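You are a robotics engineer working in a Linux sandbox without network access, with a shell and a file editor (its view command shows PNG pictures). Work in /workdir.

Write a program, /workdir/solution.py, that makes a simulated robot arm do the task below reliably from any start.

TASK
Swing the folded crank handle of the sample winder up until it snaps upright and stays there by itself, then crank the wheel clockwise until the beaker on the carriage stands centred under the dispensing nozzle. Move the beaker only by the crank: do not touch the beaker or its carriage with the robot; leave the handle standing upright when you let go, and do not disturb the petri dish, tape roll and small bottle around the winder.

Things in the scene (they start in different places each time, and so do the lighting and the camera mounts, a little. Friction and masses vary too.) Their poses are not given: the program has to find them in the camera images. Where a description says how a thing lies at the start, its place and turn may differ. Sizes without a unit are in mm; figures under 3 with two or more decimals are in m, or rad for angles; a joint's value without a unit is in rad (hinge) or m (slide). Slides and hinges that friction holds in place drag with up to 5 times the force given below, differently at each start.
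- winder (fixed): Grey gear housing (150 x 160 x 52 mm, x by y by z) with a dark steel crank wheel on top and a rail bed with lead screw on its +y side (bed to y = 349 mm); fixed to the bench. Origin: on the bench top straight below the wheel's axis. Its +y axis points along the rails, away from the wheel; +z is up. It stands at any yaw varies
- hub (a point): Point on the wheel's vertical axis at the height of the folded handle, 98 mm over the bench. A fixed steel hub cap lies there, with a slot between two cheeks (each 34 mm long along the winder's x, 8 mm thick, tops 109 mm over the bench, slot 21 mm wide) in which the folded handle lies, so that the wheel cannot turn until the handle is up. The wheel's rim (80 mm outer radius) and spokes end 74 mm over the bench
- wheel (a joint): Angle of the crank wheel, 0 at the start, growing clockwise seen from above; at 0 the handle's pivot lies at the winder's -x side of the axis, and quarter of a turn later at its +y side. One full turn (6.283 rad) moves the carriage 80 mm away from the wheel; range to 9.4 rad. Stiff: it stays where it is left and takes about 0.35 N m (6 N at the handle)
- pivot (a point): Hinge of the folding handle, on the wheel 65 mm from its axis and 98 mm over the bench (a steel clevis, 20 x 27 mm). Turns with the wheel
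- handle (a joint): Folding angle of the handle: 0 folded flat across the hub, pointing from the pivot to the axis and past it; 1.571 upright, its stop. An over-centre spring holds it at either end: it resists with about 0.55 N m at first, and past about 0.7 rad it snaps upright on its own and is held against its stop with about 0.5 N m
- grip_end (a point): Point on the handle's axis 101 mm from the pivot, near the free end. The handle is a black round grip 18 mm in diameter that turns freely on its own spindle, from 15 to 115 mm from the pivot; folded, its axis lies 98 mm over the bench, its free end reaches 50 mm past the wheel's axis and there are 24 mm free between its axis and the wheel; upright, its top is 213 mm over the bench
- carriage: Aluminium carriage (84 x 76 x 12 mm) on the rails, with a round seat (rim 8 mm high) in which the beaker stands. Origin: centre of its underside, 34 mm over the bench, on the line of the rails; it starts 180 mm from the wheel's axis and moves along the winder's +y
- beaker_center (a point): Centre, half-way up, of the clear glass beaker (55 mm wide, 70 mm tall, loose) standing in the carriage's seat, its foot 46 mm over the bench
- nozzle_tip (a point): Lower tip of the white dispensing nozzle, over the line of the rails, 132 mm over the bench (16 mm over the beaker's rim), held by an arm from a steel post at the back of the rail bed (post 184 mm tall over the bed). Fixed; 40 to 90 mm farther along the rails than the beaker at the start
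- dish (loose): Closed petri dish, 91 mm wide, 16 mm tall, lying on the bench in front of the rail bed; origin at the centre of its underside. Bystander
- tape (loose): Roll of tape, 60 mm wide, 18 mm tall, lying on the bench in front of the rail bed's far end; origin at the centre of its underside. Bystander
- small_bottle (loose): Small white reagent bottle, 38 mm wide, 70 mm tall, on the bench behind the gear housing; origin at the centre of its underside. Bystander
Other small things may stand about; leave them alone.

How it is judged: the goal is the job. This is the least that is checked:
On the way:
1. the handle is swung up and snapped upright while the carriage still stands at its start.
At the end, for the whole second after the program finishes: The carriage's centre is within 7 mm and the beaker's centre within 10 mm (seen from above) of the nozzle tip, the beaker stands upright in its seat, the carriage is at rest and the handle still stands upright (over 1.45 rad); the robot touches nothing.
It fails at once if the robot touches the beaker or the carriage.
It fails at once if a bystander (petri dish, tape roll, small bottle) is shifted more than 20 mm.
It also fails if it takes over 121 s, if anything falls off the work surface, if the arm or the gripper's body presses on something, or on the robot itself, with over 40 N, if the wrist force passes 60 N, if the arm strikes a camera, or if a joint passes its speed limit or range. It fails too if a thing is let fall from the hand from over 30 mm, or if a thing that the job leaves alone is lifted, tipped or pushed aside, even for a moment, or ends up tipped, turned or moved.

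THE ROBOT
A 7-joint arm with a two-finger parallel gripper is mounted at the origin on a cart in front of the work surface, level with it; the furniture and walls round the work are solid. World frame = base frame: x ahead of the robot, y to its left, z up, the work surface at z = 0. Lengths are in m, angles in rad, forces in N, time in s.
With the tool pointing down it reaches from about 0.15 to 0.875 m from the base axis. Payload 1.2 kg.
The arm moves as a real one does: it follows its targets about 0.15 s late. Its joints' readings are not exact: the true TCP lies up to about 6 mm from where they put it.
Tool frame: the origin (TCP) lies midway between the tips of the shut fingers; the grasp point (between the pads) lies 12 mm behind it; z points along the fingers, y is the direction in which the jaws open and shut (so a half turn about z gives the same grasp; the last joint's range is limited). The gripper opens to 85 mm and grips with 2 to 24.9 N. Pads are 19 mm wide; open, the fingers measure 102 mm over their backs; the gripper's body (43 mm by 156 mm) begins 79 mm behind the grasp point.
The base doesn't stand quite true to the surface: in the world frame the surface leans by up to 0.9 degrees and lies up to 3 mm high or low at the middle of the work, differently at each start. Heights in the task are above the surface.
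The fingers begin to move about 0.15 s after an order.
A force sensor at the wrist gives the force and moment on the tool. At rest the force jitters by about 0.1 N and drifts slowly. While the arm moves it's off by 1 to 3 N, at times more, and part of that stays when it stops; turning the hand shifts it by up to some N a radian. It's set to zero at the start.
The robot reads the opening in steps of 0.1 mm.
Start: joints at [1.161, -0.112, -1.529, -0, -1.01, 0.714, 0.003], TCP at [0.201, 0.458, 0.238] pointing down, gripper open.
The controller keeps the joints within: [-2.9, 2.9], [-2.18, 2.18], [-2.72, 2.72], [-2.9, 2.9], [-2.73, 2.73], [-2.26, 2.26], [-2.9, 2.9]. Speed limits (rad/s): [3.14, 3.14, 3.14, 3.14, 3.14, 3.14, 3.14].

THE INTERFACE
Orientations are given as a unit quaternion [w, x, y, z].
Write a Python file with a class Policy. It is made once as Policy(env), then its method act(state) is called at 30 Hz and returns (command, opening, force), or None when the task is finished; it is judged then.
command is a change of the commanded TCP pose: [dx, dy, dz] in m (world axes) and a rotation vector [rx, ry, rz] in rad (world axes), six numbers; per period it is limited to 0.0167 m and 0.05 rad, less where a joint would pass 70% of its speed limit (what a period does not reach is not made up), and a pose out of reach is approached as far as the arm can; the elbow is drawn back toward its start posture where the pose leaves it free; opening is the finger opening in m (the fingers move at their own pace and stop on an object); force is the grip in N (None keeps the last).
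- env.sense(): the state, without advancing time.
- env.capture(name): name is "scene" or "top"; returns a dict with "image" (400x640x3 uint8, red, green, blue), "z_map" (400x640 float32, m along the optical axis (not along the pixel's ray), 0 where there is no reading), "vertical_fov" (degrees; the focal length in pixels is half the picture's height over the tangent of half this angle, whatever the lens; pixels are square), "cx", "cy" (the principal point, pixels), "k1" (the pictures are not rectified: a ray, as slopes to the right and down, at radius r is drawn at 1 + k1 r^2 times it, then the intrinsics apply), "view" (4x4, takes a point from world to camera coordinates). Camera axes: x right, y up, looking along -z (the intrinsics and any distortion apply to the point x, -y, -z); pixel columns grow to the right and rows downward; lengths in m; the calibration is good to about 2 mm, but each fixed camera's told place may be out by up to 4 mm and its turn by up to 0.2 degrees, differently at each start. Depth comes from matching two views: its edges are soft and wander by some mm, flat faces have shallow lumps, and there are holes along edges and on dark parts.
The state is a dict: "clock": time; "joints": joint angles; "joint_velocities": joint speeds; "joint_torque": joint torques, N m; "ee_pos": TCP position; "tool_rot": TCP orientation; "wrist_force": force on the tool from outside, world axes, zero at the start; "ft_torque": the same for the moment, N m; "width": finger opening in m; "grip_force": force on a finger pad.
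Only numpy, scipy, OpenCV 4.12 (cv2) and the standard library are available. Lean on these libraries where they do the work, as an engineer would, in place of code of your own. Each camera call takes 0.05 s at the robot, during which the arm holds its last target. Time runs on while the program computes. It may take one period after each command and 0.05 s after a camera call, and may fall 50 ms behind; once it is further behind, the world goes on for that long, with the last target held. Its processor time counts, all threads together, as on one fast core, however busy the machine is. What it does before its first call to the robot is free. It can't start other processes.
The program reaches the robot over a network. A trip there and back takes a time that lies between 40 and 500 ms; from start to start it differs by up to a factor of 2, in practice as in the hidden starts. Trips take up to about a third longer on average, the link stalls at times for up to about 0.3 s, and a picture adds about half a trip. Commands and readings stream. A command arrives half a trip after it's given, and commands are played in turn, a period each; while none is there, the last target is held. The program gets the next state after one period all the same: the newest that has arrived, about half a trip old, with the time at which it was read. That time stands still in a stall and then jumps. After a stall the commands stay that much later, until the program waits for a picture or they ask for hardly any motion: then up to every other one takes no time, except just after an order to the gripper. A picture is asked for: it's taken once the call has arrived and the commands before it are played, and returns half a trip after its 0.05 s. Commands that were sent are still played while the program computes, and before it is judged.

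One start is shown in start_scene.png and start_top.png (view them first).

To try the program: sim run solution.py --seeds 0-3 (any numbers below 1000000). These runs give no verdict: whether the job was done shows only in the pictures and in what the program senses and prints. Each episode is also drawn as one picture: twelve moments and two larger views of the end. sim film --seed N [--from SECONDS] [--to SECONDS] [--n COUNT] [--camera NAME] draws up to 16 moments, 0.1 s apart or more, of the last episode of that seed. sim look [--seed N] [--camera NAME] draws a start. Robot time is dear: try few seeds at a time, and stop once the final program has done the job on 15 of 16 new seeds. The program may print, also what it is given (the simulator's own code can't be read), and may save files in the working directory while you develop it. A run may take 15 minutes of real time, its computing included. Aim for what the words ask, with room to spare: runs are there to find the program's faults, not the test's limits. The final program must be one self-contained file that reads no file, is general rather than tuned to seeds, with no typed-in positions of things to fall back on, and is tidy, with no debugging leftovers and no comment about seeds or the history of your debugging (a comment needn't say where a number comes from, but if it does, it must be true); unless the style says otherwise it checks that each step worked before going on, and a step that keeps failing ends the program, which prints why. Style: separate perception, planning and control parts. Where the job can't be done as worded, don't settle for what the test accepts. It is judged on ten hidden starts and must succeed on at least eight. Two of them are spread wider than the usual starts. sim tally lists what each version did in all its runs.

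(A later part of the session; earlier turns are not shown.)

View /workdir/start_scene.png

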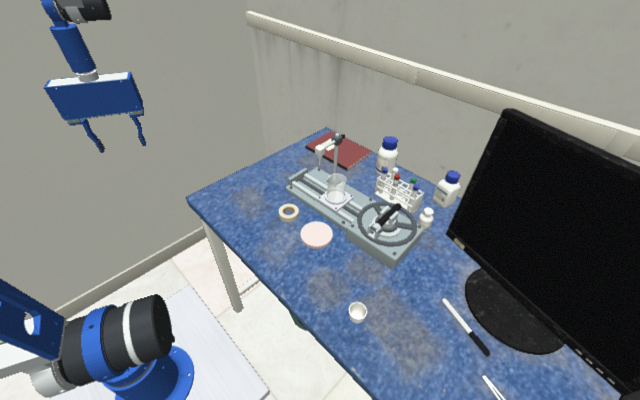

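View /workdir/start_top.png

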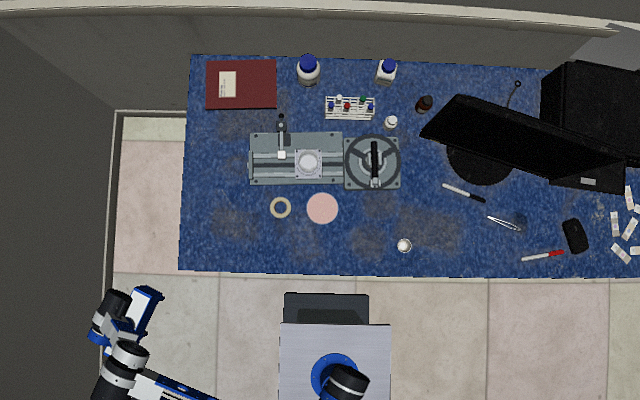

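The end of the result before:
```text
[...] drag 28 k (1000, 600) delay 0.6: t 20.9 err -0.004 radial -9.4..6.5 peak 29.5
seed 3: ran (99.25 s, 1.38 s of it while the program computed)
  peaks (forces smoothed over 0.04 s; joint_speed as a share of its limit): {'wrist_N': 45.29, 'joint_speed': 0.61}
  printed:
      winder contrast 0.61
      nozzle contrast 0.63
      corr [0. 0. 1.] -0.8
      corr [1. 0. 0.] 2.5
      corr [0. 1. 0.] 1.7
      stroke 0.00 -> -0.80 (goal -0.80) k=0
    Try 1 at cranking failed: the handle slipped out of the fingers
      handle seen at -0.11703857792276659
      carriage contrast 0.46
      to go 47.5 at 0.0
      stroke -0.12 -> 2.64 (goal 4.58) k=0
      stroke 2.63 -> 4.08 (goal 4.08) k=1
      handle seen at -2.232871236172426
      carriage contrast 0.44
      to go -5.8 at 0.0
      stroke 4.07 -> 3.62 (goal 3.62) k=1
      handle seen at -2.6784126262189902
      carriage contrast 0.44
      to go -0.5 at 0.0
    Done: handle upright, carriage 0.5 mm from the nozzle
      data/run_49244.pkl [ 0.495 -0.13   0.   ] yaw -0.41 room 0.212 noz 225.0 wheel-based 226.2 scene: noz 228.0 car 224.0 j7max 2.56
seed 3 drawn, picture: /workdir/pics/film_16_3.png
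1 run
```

```bash
cd /workdir; sed -n '205,$p' solution.py; awk 'length>120' solution.py
```

```text

def scan_rails(view, frame, probes, first, last):
    """Where between two local y the probes fit best, and their contrast there."""
    ys = np.arange(first, last, 0.00025)
    fit = view.contrast(frame.to_world(probes + ys[:, None, None, None] * Y))
    fit = ndimage.gaussian_filter1d(fit, 2.0)
    return ys[fit.argmax()], fit.max()


def find_nozzle(view, frame):
    """Local y of the nozzle, from the white block straight over its tip."""
    block = light_plate_probes(NOZZLE_BLOCK_HALF, NOZZLE_BLOCK_HALF, NOZZLE_BLOCK_TOP_Z, 7)
    return scan_rails(view, frame, block, CARRIAGE_START_Y + 0.025, CARRIAGE_START_Y + 0.115)


def find_carriage(view, frame):
    """Local y of the carriage."""
    plate = light_plate_probes(*CARRIAGE_HALF, CARRIAGE_TOP_Z, 14)
    return scan_rails(view, frame, plate, CARRIAGE_START_Y - 0.01, CARRIAGE_START_Y + 0.125)


def find_upright_handle(view, frame):
    """The wheel angle (within one turn) at which the handle stands upright, or None if it does not."""
    points = frame.to_local(view.cloud())
    points -= 0.7 * HANDLE_RADIUS * (view.view[2, :3] @ frame.rot) * [1, 1, 0]   # from its near side to its axis
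    points = points[(abs(np.hypot(points[:, 0], points[:, 1]) - CRANK_RADIUS) < 0.02)
                    & (points[:, 2] > PIVOT_Z + 0.05) & (points[:, 2] < PIVOT_Z + 0.11)]
    if len(points) < 20:
        return None
    x, y, _ = np.median(points, axis=0)
    wheel = np.arctan2(y, -x)
    on_axis = np.hypot(*(points - CRANK_RADIUS * radial(wheel))[:, :2].T) < HANDLE_RADIUS + 0.006
    slices = np.histogram(points[on_axis, 2] - PIVOT_Z, bins=6, range=(0.05, 0.11))[0]
    return wheel if np.count_nonzero(slices >= 3) >= 4 else None


class Perception:
    """What the cameras say. Each camera keeps its own fit of the winder, so its mounting error cancels."""

    MIN_CONTRAST = 0.3

    def __init__(self, env):
        self.env = env
        self.frames = {}
        self.nozzle_y = None
        self.tall_points = None

    def _look(self, camera, shots):
        return View([self.env.capture(camera) for _ in range(shots)])

    def _require(self, contrast, thing):
        if contrast < self.MIN_CONTRAST:
            raise StepFailed(f"cannot make out the {thing} (contrast {contrast:.2f})")

    def survey(self):
        """Find the winder, the nozzle and whatever stands taller than them; returns the winder's frame."""
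        top, scene = self._look("top", 2), self._look("scene", 1)
        top_cloud, scene_cloud = top.cloud(), scene.cloud()
        bench = fit_bench(top_cloud)
        frame, contrast = fit_edges(top, bench, match_relief(top_cloud, bench))
        self._require(contrast, "winder")
        self.nozzle_y, contrast = find_nozzle(top, frame)
        self._require(contrast, "nozzle")
        guess = (*frame.origin[:2], frame.yaw)
        self.frames = {"top": frame, "scene": fit_edges(scene, fit_bench(scene_cloud), guess)[0]}
        points = frame.to_local(np.r_[top_cloud, scene_cloud])
        tall = (points[:, 2] > 0.24) & (points[:, 2] < 0.45) & (np.hypot(points[:, 0], points[:, 1]) < 0.3)
        self.tall_points = points[tall]
        return frame

    def distance_to_go(self):
        """How far the carriage stands short of the nozzle."""
        carriage_y, contrast = find_carriage(self._look("top", 2), self.frames["top"])
        self._require(contrast, "carriage")
        return self.nozzle_y - carriage_y

    def upright_handle(self):
        return find_upright_handle(self._look("scene", 2), self.frames["scene"])


# ------------------------------------------------------------------ planning

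PAD_HALF_WIDTH = 0.0095
GRASP_BEHIND_TCP = 0.012
SWING_REACH = 0.102       # where the folded handle is pinched, from the pivot
CRANK_REACH = 0.087       # where the upright handle is gripped, from the pivot
TRAVEL_Z = 0.29           # clears the nozzle's post and the upright handle
WRIST_RANGE = 2.55        # hand yaw used on either side of the arm's plane
JAW_SLANT = 0.3           # how far the jaws may point off the handle's path
ROOM_TO_CRANK = 0.116     # radius round the wheel's axis that the gripper's body sweeps
ROOM_TO_TURN = 0.11       # radius round the handle kept free for turning the hand


def hand_down(yaw):
    """Tool pointing down, its jaws closing along the y axis of a frame with this yaw."""
    return Rotation.from_euler("z", yaw) * Rotation.from_euler("y", np.pi)


def bearing(point):
    return np.arctan2(point[1], point[0])


def grasp_tcp(wheel, fold, reach):
    """Local TCP position that puts the pads on the handle."""
    return handle_point(wheel, fold, reach) - GRASP_BEHIND_TCP * Z


def crank_tcp(wheel):
    return grasp_tcp(wheel, np.pi / 2, CRANK_REACH)


def swing_yaw(frame):
    """The hand yaw with the jaws across the folded handle that twists the wrist least."""
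    return frame.yaw + np.pi * np.round((bearing(frame.origin) - frame.yaw) / np.pi)


def park_position(frame):
    """Over the housing and a little towards the base, leaving both cameras a free view."""
    above = frame.to_world([0.0, -0.02, TRAVEL_Z])
    return above - 0.06 * np.r_[above[:2], 0.0] / np.hypot(*above[:2])


def free_radius(tall_points, local):
    """Level distance from a local point to the nearest tall thing, stray depth readings ignored."""
    strays = 40
    distances = np.sort(np.hypot(*(tall_points - local)[:, :2].T))
    return distances[strays] if len(distances) > strays else np.inf


@dataclass(frozen=True)
class Stroke:
    """Cranking in one grip. The hand turns with the wheel, so that a pad pushes the handle squarely."""
    frame: Frame
    start: float
    end: float
    half_turns: int

    def square_yaw(self, wheel):
        return self.frame.yaw - wheel + np.pi * self.half_turns

    def hand_yaw(self, wheel):
        middle = bearing(self.frame.to_world(crank_tcp(wheel)))
        return np.clip(self.square_yaw(wheel), middle - WRIST_RANGE, middle + WRIST_RANGE)

    def within_wrist_range(self, wheel):
        return abs(self.hand_yaw(wheel) - self.square_yaw(wheel)) <= JAW_SLANT


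def plan_stroke(frame, wheel, goal, hand_yaw, tall_points):
    """The grip that gets furthest towards the goal, ending where the hand has room to turn back."""
    angles = np.linspace(wheel, goal, 100)
    options = []
    for half_turns in range(-3, 7):
        stroke = Stroke(frame, wheel, goal, half_turns)
        reached = angles[np.logical_and.accumulate([stroke.within_wrist_range(angle) for angle in angles])]
        ends = [angle for angle in reached[1:]
                if angle == goal or free_radius(tall_points, crank_tcp(angle)) > ROOM_TO_TURN]
        if ends:
            options.append(replace(stroke, end=ends[-1]))
    if not options:
        raise StepFailed("no room to turn the hand along the crank's path")
    return min(options, key=lambda s: (abs(goal - s.end), abs(s.hand_yaw(wheel) - hand_yaw)))


# ------------------------------------------------------------------- control

PERIOD = 1 / 30
LAG = 0.65                # typical time from a command to the reading that shows it
FREE_FORCE_LIMIT = 22.0
WORK_FORCE_LIMIT = 48.0
HANDLE_WIDTHS = (0.014, 0.026)


def ease(u):
    return u * u * (3 - 2 * u)


class Arm:
    """Motion primitives. Each is a generator that yields one command per period."""

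    def __init__(self, state):
        self.state = state
        self.target, self.target_rot = self.position, self.rotation
        self.yaw = (self.rotation * hand_down(0.0).inv()).as_euler("zyx")[0]
        self.opening, self.grip = state["width"], 20.0
        self.force_zero = np.zeros(3)

    @property
    def position(self):
        return np.array(self.state["ee_pos"])

    @property
    def rotation(self):
        return Rotation.from_quat(np.roll(self.state["tool_rot"], -1))

    @property
    def force(self):
        return self.state["wrist_force"] - self.force_zero

    @property
    def holds_handle(self):
        return HANDLE_WIDTHS[0] < self.state["width"] < HANDLE_WIDTHS[1] and self.state["grip_force"] > 5.0

    def step(self, position, yaw, limit=np.inf):
        if np.linalg.norm(self.force) > limit:
            raise StepFailed(f"the hand met {np.linalg.norm(self.force):.0f} N of resistance")
        rot = hand_down(yaw)
        command = np.r_[position - self.target, (rot * self.target_rot.inv()).as_rotvec()]
        self.target, self.target_rot, self.yaw = np.array(position), rot, yaw
        yield command, self.opening, self.grip

    def hold(self):
        yield from self.step(self.target, self.yaw)

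    def wait_for(self, condition, timeout):
        for _ in range(round(timeout / PERIOD)):
            if condition():
                return True
            yield from self.hold()
        return False

    def settle(self):
        """Wait until the commands under way are played and the readings show the arm at rest."""
        for _ in range(round(LAG / PERIOD)):
            yield from self.hold()
        for _ in range(10):
            then, there = self.state["clock"], self.position
            yield from self.wait_for(lambda: self.state["clock"] > then + 0.25, 1.0)
            if np.linalg.norm(self.position - there) < 0.0004:
                return

    def zero_force(self):
        self.force_zero = np.array(self.state["wrist_force"])

    def adopt_pose(self):
        """At rest and free the arm is on target, which reveals the pose that is really commanded."""
        self.target, self.target_rot = self.position, self.rotation

    def follow(self, path, duration, limit):
        """Run through path(u) -> (position, yaw) for u from 0 to 1."""
        count = max(round(duration / PERIOD), 1)
        for i in range(1, count + 1):
            yield from self.step(*path(ease(i / count)), limit)

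    def move(self, position, yaw=None, speed=0.08, limit=FREE_FORCE_LIMIT):
        start, start_yaw = self.target, self.yaw
        turn = 0.0 if yaw is None else yaw - start_yaw
        duration = max(np.linalg.norm(position - start) / speed, abs(turn) / 0.85, 0.4)
        yield from self.follow(lambda u: (start + u * (position - start), start_yaw + u * turn), duration, limit)

    def touch(self, direction, distance):
        """Creep along a direction until the fingers press on something; returns the TCP there."""
        self.zero_force()
        stride = 0.009 * PERIOD
        for _ in range(round(distance / stride)):
            yield from self.step(self.target + stride * direction, self.yaw, FREE_FORCE_LIMIT)
            if -self.force @ direction > 4.0:
                yield from self.settle()
                if -self.force @ direction > 4.0:
                    return self.position
        raise StepFailed("felt nothing where the cameras show the winder")

    def close_on_handle(self, force):
        self.zero_force()
        self.opening, self.grip = 0.0, force
        if not (yield from self.wait_for(lambda: self.holds_handle and self.state["grip_force"] > 0.8 * force, 3.0)):
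            raise StepFailed("the fingers closed without finding the handle")

    def release(self, opening):
        """Take the load off the springy arm, then open the fingers."""
        yield from self.move(self.position, limit=np.inf)
        yield from self.settle()
        self.opening = opening
        yield from self.wait_for(lambda: self.state["width"] > opening - 0.004, 3.0)


class Crank:
    """Turns the wheel by the gripped handle, reading the wheel's angle from the hand's position.

    The arm is springy, so its target has to run ahead of the handle, the further the stiffer the
    wheel. That lead is laid along the tangent, and any radial or vertical force is yielded to.
    """

    SPEED = 0.5
    CREEP = 0.07
    MAX_LEAD = 1.0
    SMOOTHING = 0.08
    EASY_DRAG = 12.0          # a wheel that drags more is turned more slowly
    DEADBAND = 4.0
    GIVE = 0.0005             # m/s per N

    def __init__(self, arm):
        self.arm = arm
        self.wheel = 0.0

    def _read_wheel(self, frame):
        hand = frame.to_local(self.arm.position)
        self.wheel += np.arctan2(hand @ tangential(self.wheel), hand @ radial(self.wheel))

    def turn(self, stroke):
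        arm, frame = self.arm, stroke.frame
        sense = np.sign(stroke.end - stroke.start)
        self._read_wheel(frame)
        driven = expected = self.wheel
        speed, wheel_rate, give = 0.0, 0.0, np.zeros(2)
        for _ in range(round((2 * abs(stroke.end - stroke.start) / self.SPEED + 12.0) / PERIOD)):
            if not arm.holds_handle:
                raise StepFailed("the handle slipped out of the fingers")
            before = self.wheel
            self._read_wheel(frame)
            wheel_rate += self.SMOOTHING * ((self.wheel - before) / PERIOD - wheel_rate)
            remaining = sense * (stroke.end - self.wheel)
            if remaining < self.CREEP * LAG:
                yield from arm.settle()
                self._read_wheel(frame)
                return
            force = arm.force @ frame.rot
            drag = abs(force @ tangential(self.wheel))
            top_speed = self.SPEED * np.interp(drag, (self.EASY_DRAG, 2 * self.EASY_DRAG), (1.0, 0.6))
            speed = min(speed + 0.5 * PERIOD, np.clip(0.65 * remaining, self.CREEP, top_speed))
            if sense * (driven - self.wheel) < self.MAX_LEAD:
                driven += sense * speed * PERIOD
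            # Where the handle will be once this command acts, smoothed over the link's jitter.
            rate = (wheel_rate + sense * speed) / 2
            expected += rate * PERIOD + self.SMOOTHING * (self.wheel + rate * LAG - expected)
            push = np.array([radial(self.wheel), Z]) @ force
            push -= np.clip(push, -self.DEADBAND, self.DEADBAND)
            give = np.clip(give + self.GIVE * push * PERIOD, -0.015, 0.015)
            lead = CRANK_RADIUS * (driven - expected) * tangential(expected) + give @ [radial(expected), Z]
            yield from arm.step(frame.to_world(crank_tcp(expected) + lead), stroke.hand_yaw(expected),
                                WORK_FORCE_LIMIT)
        raise StepFailed("the wheel does not turn")


# ---------------------------------------------------------------------- task

class Task:
    """The steps of the job in order, each checked before the next."""

    TRIES = 3
    OPEN = 0.055
    MAX_STROKES = 5
    WHEEL_TOLERANCE = 0.12
    CENTRED = 0.003
    LAST_RETRY_TIME = 96.0

    def __init__(self, env, arm):
        self.eyes = Perception(env)
        self.arm = arm
        self.crank = Crank(arm)
        self.frame = None

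    def run(self):
        try:
            yield from self.attempt("finding the winder", self.survey)
            yield from self.attempt("feeling for the hub", self.feel_for_hub)
            yield from self.attempt("raising the handle", self.raise_handle)
            yield from self.attempt("cranking", self.wind_to_nozzle)
        except StepFailed as failure:
            print(f"Stopped: {failure}")

    def attempt(self, name, step):
        for tries in range(1, self.TRIES + 1):
            try:
                return (yield from step())
            except StepFailed as failure:
                print(f"Try {tries} at {name} failed: {failure}")
            if self.frame is not None:
                yield from self.back_off()
            if self.arm.state["clock"] > self.LAST_RETRY_TIME:
                raise StepFailed(f"no time left to retry {name}")
        raise StepFailed(f"{name} failed {self.TRIES} times")

    def go(self, local, yaw=None, speed=0.08, limit=FREE_FORCE_LIMIT):
        yield from self.arm.move(self.frame.to_world(local), yaw, speed, limit)

    def rise(self, limit=WORK_FORCE_LIMIT):
        x, y, _ = self.frame.to_local(self.arm.target)
        yield from self.go([x, y, TRAVEL_Z], speed=0.12, limit=limit)

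    def park(self):
        yield from self.rise()
        yield from self.arm.move(park_position(self.frame), speed=0.12)
        yield from self.arm.settle()

    def back_off(self):
        """Get clear after a failure, whatever force the hand is under."""
        if self.arm.holds_handle:
            yield from self.arm.release(self.OPEN)
        yield from self.rise(np.inf)
        yield from self.arm.settle()
        self.arm.opening = self.OPEN
        self.arm.zero_force()

    def hand_is_raised(self):
        return self.frame.to_local(self.arm.target)[2] > PIVOT_Z + HANDLE_LENGTH

    def survey(self):
        yield from self.arm.hold()
        frame = self.eyes.survey()
        if free_radius(self.eyes.tall_points, np.zeros(3)) < ROOM_TO_CRANK:
            raise StepFailed("something tall stands too near the wheel")
        self.frame = frame

    def feel_for_hub(self):
        """Take the camera's and the arm's errors out of the frame: in z on the cheeks, in x on the handle's end."""
        arm = self.arm
        arm.opening = 0.018
        yield from self.rise()
        yield from self.go(TRAVEL_Z * Z, swing_yaw(self.frame), speed=0.2)
        yield from self.go((CHEEK_TOP_Z + 0.018) * Z, speed=0.11)
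        yield from arm.settle()
        arm.adopt_pose()
        contact = yield from arm.touch(-self.frame.rot[:, 2], 0.045)
        self.correct_frame(Z, contact, CHEEK_TOP_Z)

        end_x = HANDLE_LENGTH - CRANK_RADIUS + PAD_HALF_WIDTH
        over = CHEEK_TOP_Z + 0.014
        yield from self.go([0.0, 0.0, over], limit=WORK_FORCE_LIMIT)
        arm.opening = 0.006
        yield from self.go([end_x + 0.019, 0.0, over], limit=WORK_FORCE_LIMIT)
        yield from self.go([end_x + 0.019, 0.0, PIVOT_Z - 0.010], speed=0.05)
        yield from arm.settle()
        contact = yield from arm.touch(-self.frame.rot[:, 0], 0.05)
        self.correct_frame(X, contact, end_x)
        yield from self.go([end_x + 0.005, 0.0, PIVOT_Z - 0.010], limit=WORK_FORCE_LIMIT)
        yield from arm.release(self.OPEN)

    def correct_frame(self, axis, contact, expected):
        error = self.frame.to_local(contact) @ axis - expected
        if abs(error) > 0.018:
            raise StepFailed(f"touch and cameras disagree by {1000 * error:.0f} mm")
        self.frame = self.frame.shifted(error * axis)

    def raise_handle(self):
        """Pinch the handle's end and carry it round its pivot; it swivels between the pads."""
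        arm = self.arm
        pinch = grasp_tcp(0.0, 0.0, SWING_REACH)
        if self.hand_is_raised():
            yield from self.park()
            if self.eyes.upright_handle() is not None:
                return
            yield from self.go([pinch[0], pinch[1], TRAVEL_Z])
            yield from self.go([pinch[0], pinch[1], CHEEK_TOP_Z + 0.015])
        yield from self.go(pinch, speed=0.04)
        yield from arm.settle()
        yield from arm.close_on_handle(20.0)
        yield from arm.settle()
        # The slot holds the handle, so the closing fingers have drawn the hand onto the winder's x axis.
        self.correct_frame(Y, arm.position, 0.0)

        def arc(u):
            return self.frame.to_world(grasp_tcp(0.0, u * np.pi / 2, SWING_REACH)), arm.yaw

        yield from arm.follow(arc, 4.5, WORK_FORCE_LIMIT)
        yield from arm.settle()
        x, _, z = self.frame.to_local(arm.position) + GRASP_BEHIND_TCP * Z
        if not arm.holds_handle or np.arctan2(z - PIVOT_Z, x + CRANK_RADIUS) < 1.35:
            raise StepFailed("the handle did not come up with the hand")
        yield from arm.release(self.OPEN)

    def wind_to_nozzle(self):
        """Crank, let go and look; crank again if the carriage is not yet centred."""
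        to_go = self.eyes.nozzle_y - CARRIAGE_START_Y
        if self.hand_is_raised():
            to_go = yield from self.inspect()
        for _ in range(self.TRIES):
            goal = self.crank.wheel + to_go / TRAVEL_PER_RAD
            for _ in range(self.MAX_STROKES):
                if abs(goal - self.crank.wheel) > self.WHEEL_TOLERANCE:
                    yield from self.crank_once(goal)
            to_go = yield from self.inspect()
            if abs(to_go) < self.CENTRED:
                print(f"Done: handle upright, carriage {1000 * abs(to_go):.1f} mm from the nozzle")
                return
            if self.arm.state["clock"] > self.LAST_RETRY_TIME:
                break
        raise StepFailed(f"the carriage stands {1000 * abs(to_go):.1f} mm from the nozzle")

    def inspect(self):
        """With the hand away, check that the handle stands; returns how far the carriage has to go."""
        yield from self.park()
        seen = self.eyes.upright_handle()
        if seen is None:
            raise StepFailed("the handle is not seen upright")
        drift = (seen - self.crank.wheel + np.pi) % (2 * np.pi) - np.pi
        if abs(drift) > self.WHEEL_TOLERANCE:
            self.crank.wheel += drift
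        return self.eyes.distance_to_go()

    def crank_once(self, goal):
        arm, wheel = self.arm, self.crank.wheel
        stroke = plan_stroke(self.frame, wheel, goal, arm.yaw, self.eyes.tall_points)
        grip, yaw = crank_tcp(wheel), stroke.hand_yaw(wheel)
        if self.hand_is_raised():
            yield from self.go([grip[0], grip[1], PIVOT_Z + HANDLE_LENGTH + 0.04], yaw)
        yield from self.go(grip, yaw, speed=0.03)
        yield from arm.settle()
        yield from arm.close_on_handle(24.9)
        yield from self.crank.turn(stroke)
        yield from arm.release(self.OPEN)


class Policy:
    def __init__(self, env):
        self.env = env
        self.arm = None
        self.commands = None

    def act(self, state):
        if self.arm is None:
            self.arm = Arm(state)
            self.commands = Task(self.env, self.arm).run()
        self.arm.state = state
        return next(self.commands, None)
```

```bash
cd /workdir; sed -i 's/LAST_RETRY_TIME = 96.0/LAST_RETRY_TIME = 92.0/' dev/rest.py; cat dev/perception.py dev/rest.py > solution.py; sim run solution.py --seeds 100-107
```

```text
seed 100: ran (67.85 s, 0.93 s of it while the program computed)
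  peaks (forces smoothed over 0.04 s; joint_speed as a share of its limit): {'wrist_N': 15.38, 'joint_speed': 0.41}
  printed:
    Done: handle upright, carriage 0.5 mm from the nozzle
seed 101: ran (68.28 s, 0.97 s of it while the program computed)
  peaks (forces smoothed over 0.04 s; joint_speed as a share of its limit): {'wrist_N': 17.11, 'joint_speed': 0.4}
  printed:
    Done: handle upright, carriage 1.7 mm from the nozzle
seed 102: ran (67.08 s, 1.0 s of it while the program computed)
  peaks (forces smoothed over 0.04 s; joint_speed as a share of its limit): {'wrist_N': 12.98, 'joint_speed': 0.4}
  printed:
    Done: handle upright, carriage 0.7 mm from the nozzle
seed 103: ran (68.23 s, 0.96 s of it while the program computed)
  peaks (forces smoothed over 0.04 s; joint_speed as a share of its limit): {'wrist_N': 15.56, 'joint_speed': 0.4}
  printed:
    Done: handle upright, carriage 0.5 mm from the nozzle
seed 104: ran (82.78 s, 1.22 s of it while the program computed)
  peaks (forces smoothed over 0.04 s; joint_speed as a share of its limit): {'wrist_N': 17.77, 'joint_speed': 0.41}
  printed:
    Done: handle upright, carriage 0.2 mm from the nozzle
seed 105: ran (69.63 s, 1.07 s of it while the program computed)
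  peaks (forces smoothed over 0.04 s; joint_speed as a share of its limit): {'wrist_N': 18.19, 'joint_speed': 0.41}
  printed:
    Done: handle upright, carriage 0.7 mm from the nozzle
seed 106: ran (52.68 s, 0.95 s of it while the program computed)
  peaks (forces smoothed over 0.04 s; joint_speed as a share of its limit): {'wrist_N': 12.55, 'joint_speed': 0.24}
  printed:
    Done: handle upright, carriage 1.0 mm from the nozzle
seed 107: ran (81.38 s, 1.07 s of it while the program computed)
  peaks (forces smoothed over 0.04 s; joint_speed as a share of its limit): {'wrist_N': 15.65, 'joint_speed': 0.41}
  printed:
    Done: handle upright, carriage 1.0 mm from the nozzle
seed 100 drawn, picture: /workdir/pics/film_24_100.png
seed 101 drawn, picture: /workdir/pics/film_24_101.png
seed 102 drawn, picture: /workdir/pics/film_24_102.png
seed 103 drawn, picture: /workdir/pics/film_24_103.png
seed 104 drawn, picture: /workdir/pics/film_24_104.png
seed 105 drawn, picture: /workdir/pics/film_24_105.png
seed 106 drawn, picture: /workdir/pics/film_24_106.png
seed 107 drawn, picture: /workdir/pics/film_24_107.png
8 run
```

```bash
cd /workdir; sim run solution.py --seeds 108-115; cat > dev/sheet.py <<'E'
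import cv2,glob,numpy as np
for name,seeds in(('a',range(100,108)),('b',range(108,116))):
    t=[]
    for s in seeds:
        im=cv2.imread(sorted(glob.glob('pics/film_*_%d.png'%s))[-1])
        first=cv2.resize(im[60:200,60:260],(400,280),interpolation=cv2.INTER_CUBIC)
        top=cv2.resize(im[790:1000,170:470],(400,280),interpolation=cv2.INTER_CUBIC);sc=im[795:1075,720:1120]
        r=np.hstack([first,top,sc]);cv2.putText(r,str(s),(5,20),0,.7,(0,255,255),2);t.append(r)
    cv2.imwrite('pics/sheet_%s.png'%name,np.vstack(t))
E
python3 dev/sheet.py; sim tally
```

View /workdir/pics/sheet_a.png

View /workdir/pics/sheet_b.png

```text
seed 108: ran (69.23 s, 1.04 s of it while the program computed)
  peaks (forces smoothed over 0.04 s; joint_speed as a share of its limit): {'wrist_N': 17.21, 'joint_speed': 0.41}
  printed:
    Done: handle upright, carriage 0.5 mm from the nozzle
seed 109: ran (82.38 s, 1.29 s of it while the program computed)
  peaks (forces smoothed over 0.04 s; joint_speed as a share of its limit): {'wrist_N': 18.73, 'joint_speed': 0.41}
  printed:
    Done: handle upright, carriage 0.0 mm from the nozzle
seed 110: ran (69.63 s, 0.97 s of it while the program computed)
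  peaks (forces smoothed over 0.04 s; joint_speed as a share of its limit): {'wrist_N': 16.41, 'joint_speed': 0.41}
  printed:
    Done: handle upright, carriage 1.8 mm from the nozzle
seed 111: ran (64.78 s, 0.94 s of it while the program computed)
  peaks (forces smoothed over 0.04 s; joint_speed as a share of its limit): {'wrist_N': 14.42, 'joint_speed': 0.4}
  printed:
    Done: handle upright, carriage 1.7 mm from the nozzle
seed 112: ran (83.13 s, 0.67 s of it while the program computed)
  peaks (forces smoothed over 0.04 s; joint_speed as a share of its limit): {'wrist_N': 17.59, 'joint_speed': 0.41}
  printed:
    Done: handle upright, carriage 0.7 mm from the nozzle
seed 113: ran (68.31 s, 0.72 s of it while the program computed)
  peaks (forces smoothed over 0.04 s; joint_speed as a share of its limit): {'wrist_N': 13.24, 'joint_speed': 0.41}
  printed:
    Done: handle upright, carriage 0.5 mm from the nozzle
seed 114: ran (64.07 s, 0.7 s of it while the program computed)
  peaks (forces smoothed over 0.04 s; joint_speed as a share of its limit): {'wrist_N': 12.96, 'joint_speed': 0.4}
  printed:
    Done: handle upright, carriage 0.0 mm from the nozzle
seed 115: ran (67.94 s, 0.91 s of it while the program computed)
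  peaks (forces smoothed over 0.04 s; joint_speed as a share of its limit): {'wrist_N': 16.58, 'joint_speed': 0.41}
  printed:
    Done: handle upright, carriage 0.3 mm from the nozzle
seed 108 drawn, picture: /workdir/pics/film_32_108.png
seed 109 drawn, picture: /workdir/pics/film_32_109.png
seed 110 drawn, picture: /workdir/pics/film_32_110.png
seed 111 drawn, picture: /workdir/pics/film_32_111.png
seed 112 drawn, picture: /workdir/pics/film_32_112.png
seed 113 drawn, picture: /workdir/pics/film_32_113.png
seed 114 drawn, picture: /workdir/pics/film_32_114.png
seed 115 drawn, picture: /workdir/pics/film_32_115.png
8 run
version 1, dev/cap.py: 8 runs, on seeds 0-7; peak wrist force 0 N, highest fall 0 mm, largest shift of a thing to be left alone 0 mm
version 2, dev/exp1.py: 2 runs, on seeds 0-1; peak wrist force 16 N, highest fall 0 mm, largest shift of a thing to be left alone 0 mm
version 3, dev/logged.py: 4 runs, on seeds 0-3; peak wrist force 17 N, highest fall 0 mm, largest shift of a thing to be left alone 0 mm
version 4, dev/stress.py: 1 runs, on seeds 3; peak wrist force 44 N, highest fall 0 mm, largest shift of a thing to be left alone 0 mm
version 5, dev/stress.py: 1 runs, on seeds 3; peak wrist force 45 N, highest fall 0 mm, largest shift of a thing to be left alone 0 mm
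version 6, solution.py as it stands: 16 runs, on seeds 100-115; peak wrist force 19 N, highest fall 0 mm, largest shift of a thing to be left alone 0 mm
```

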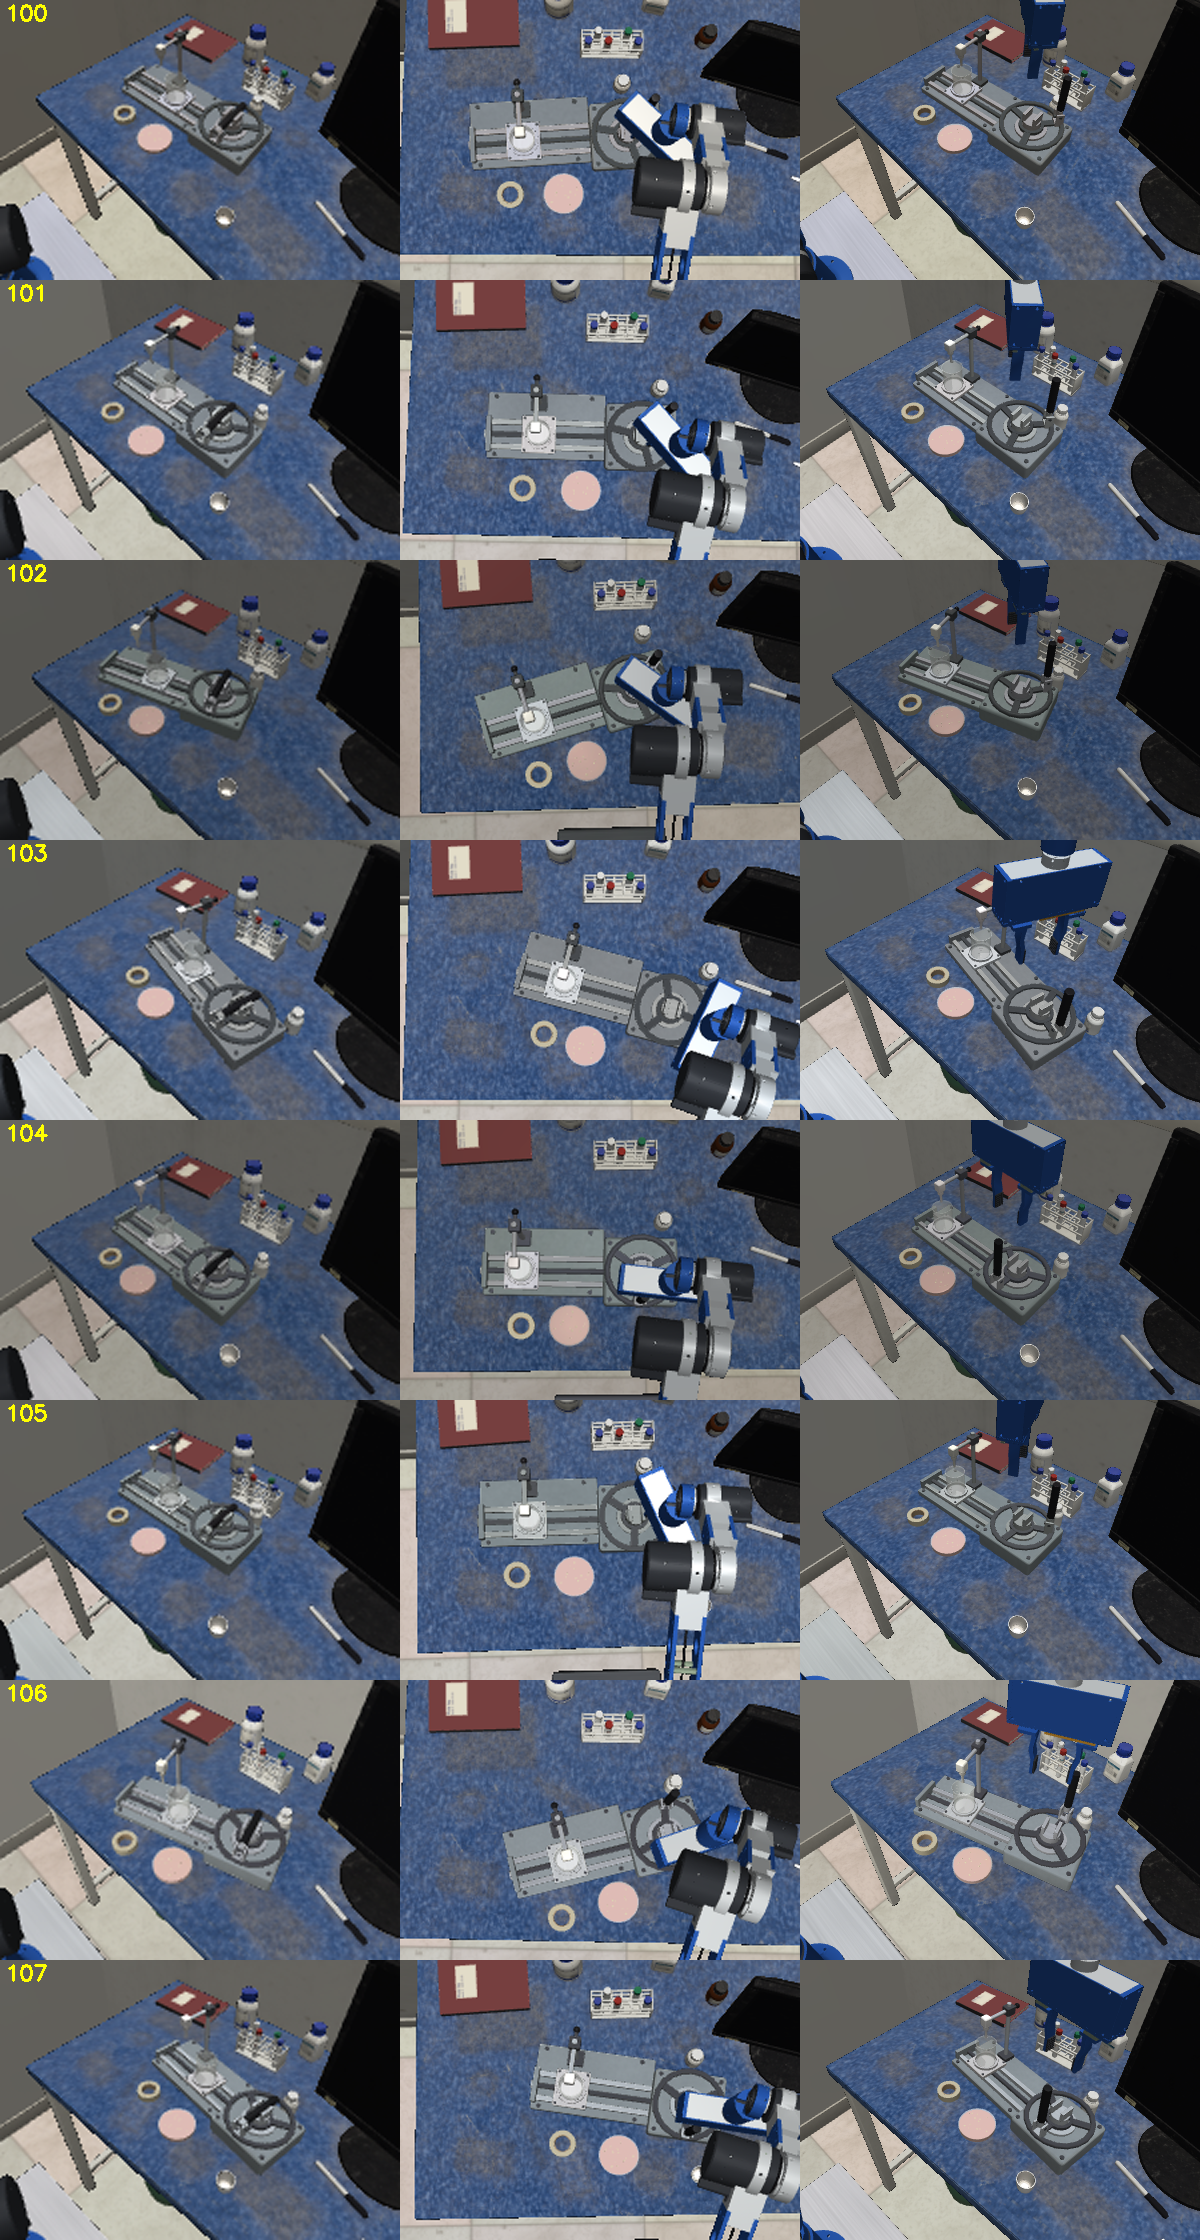

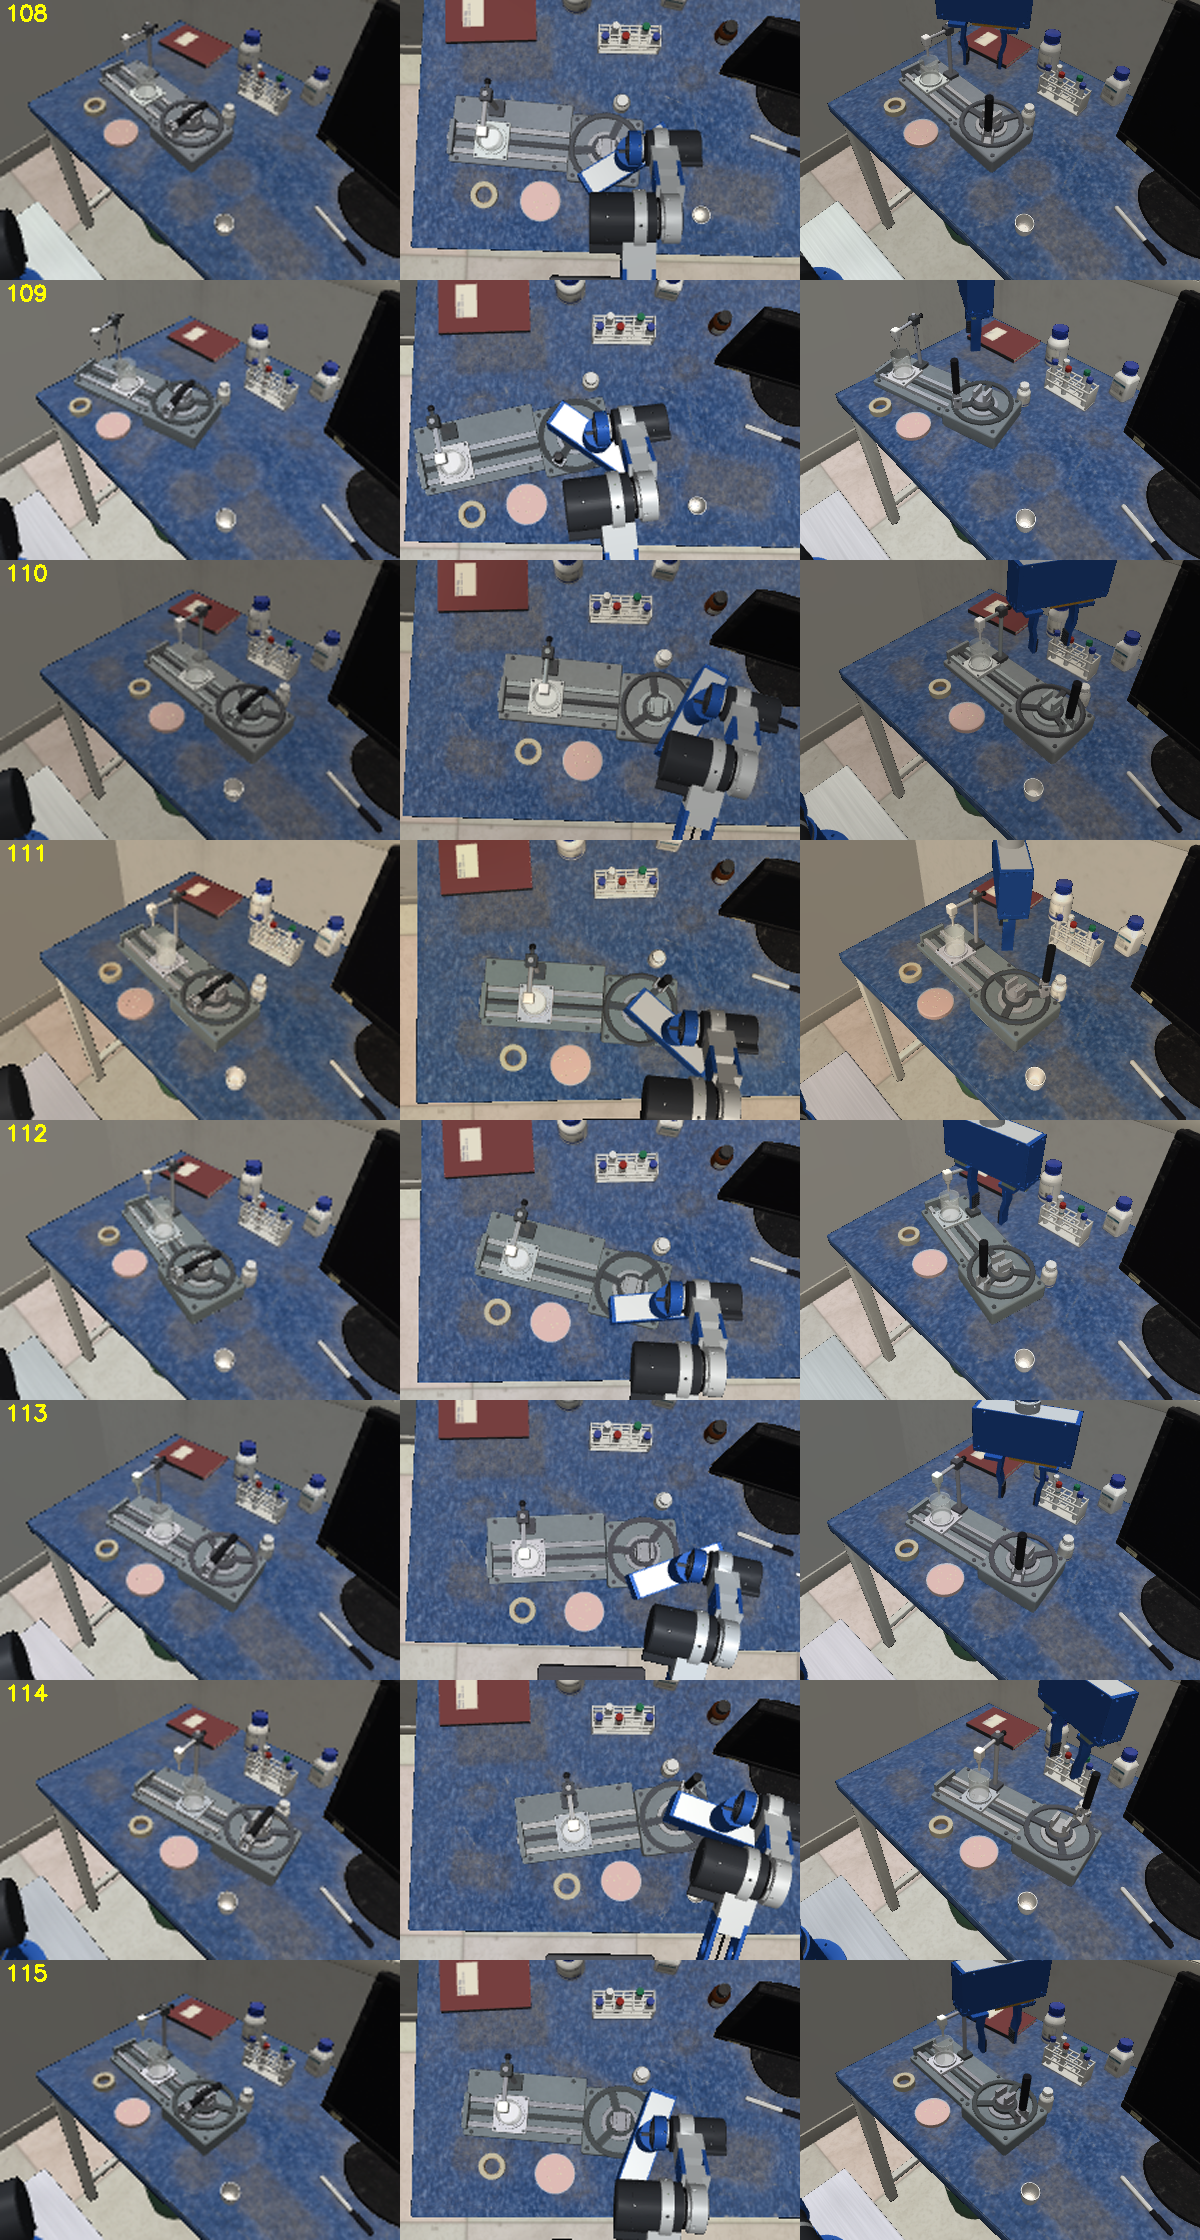

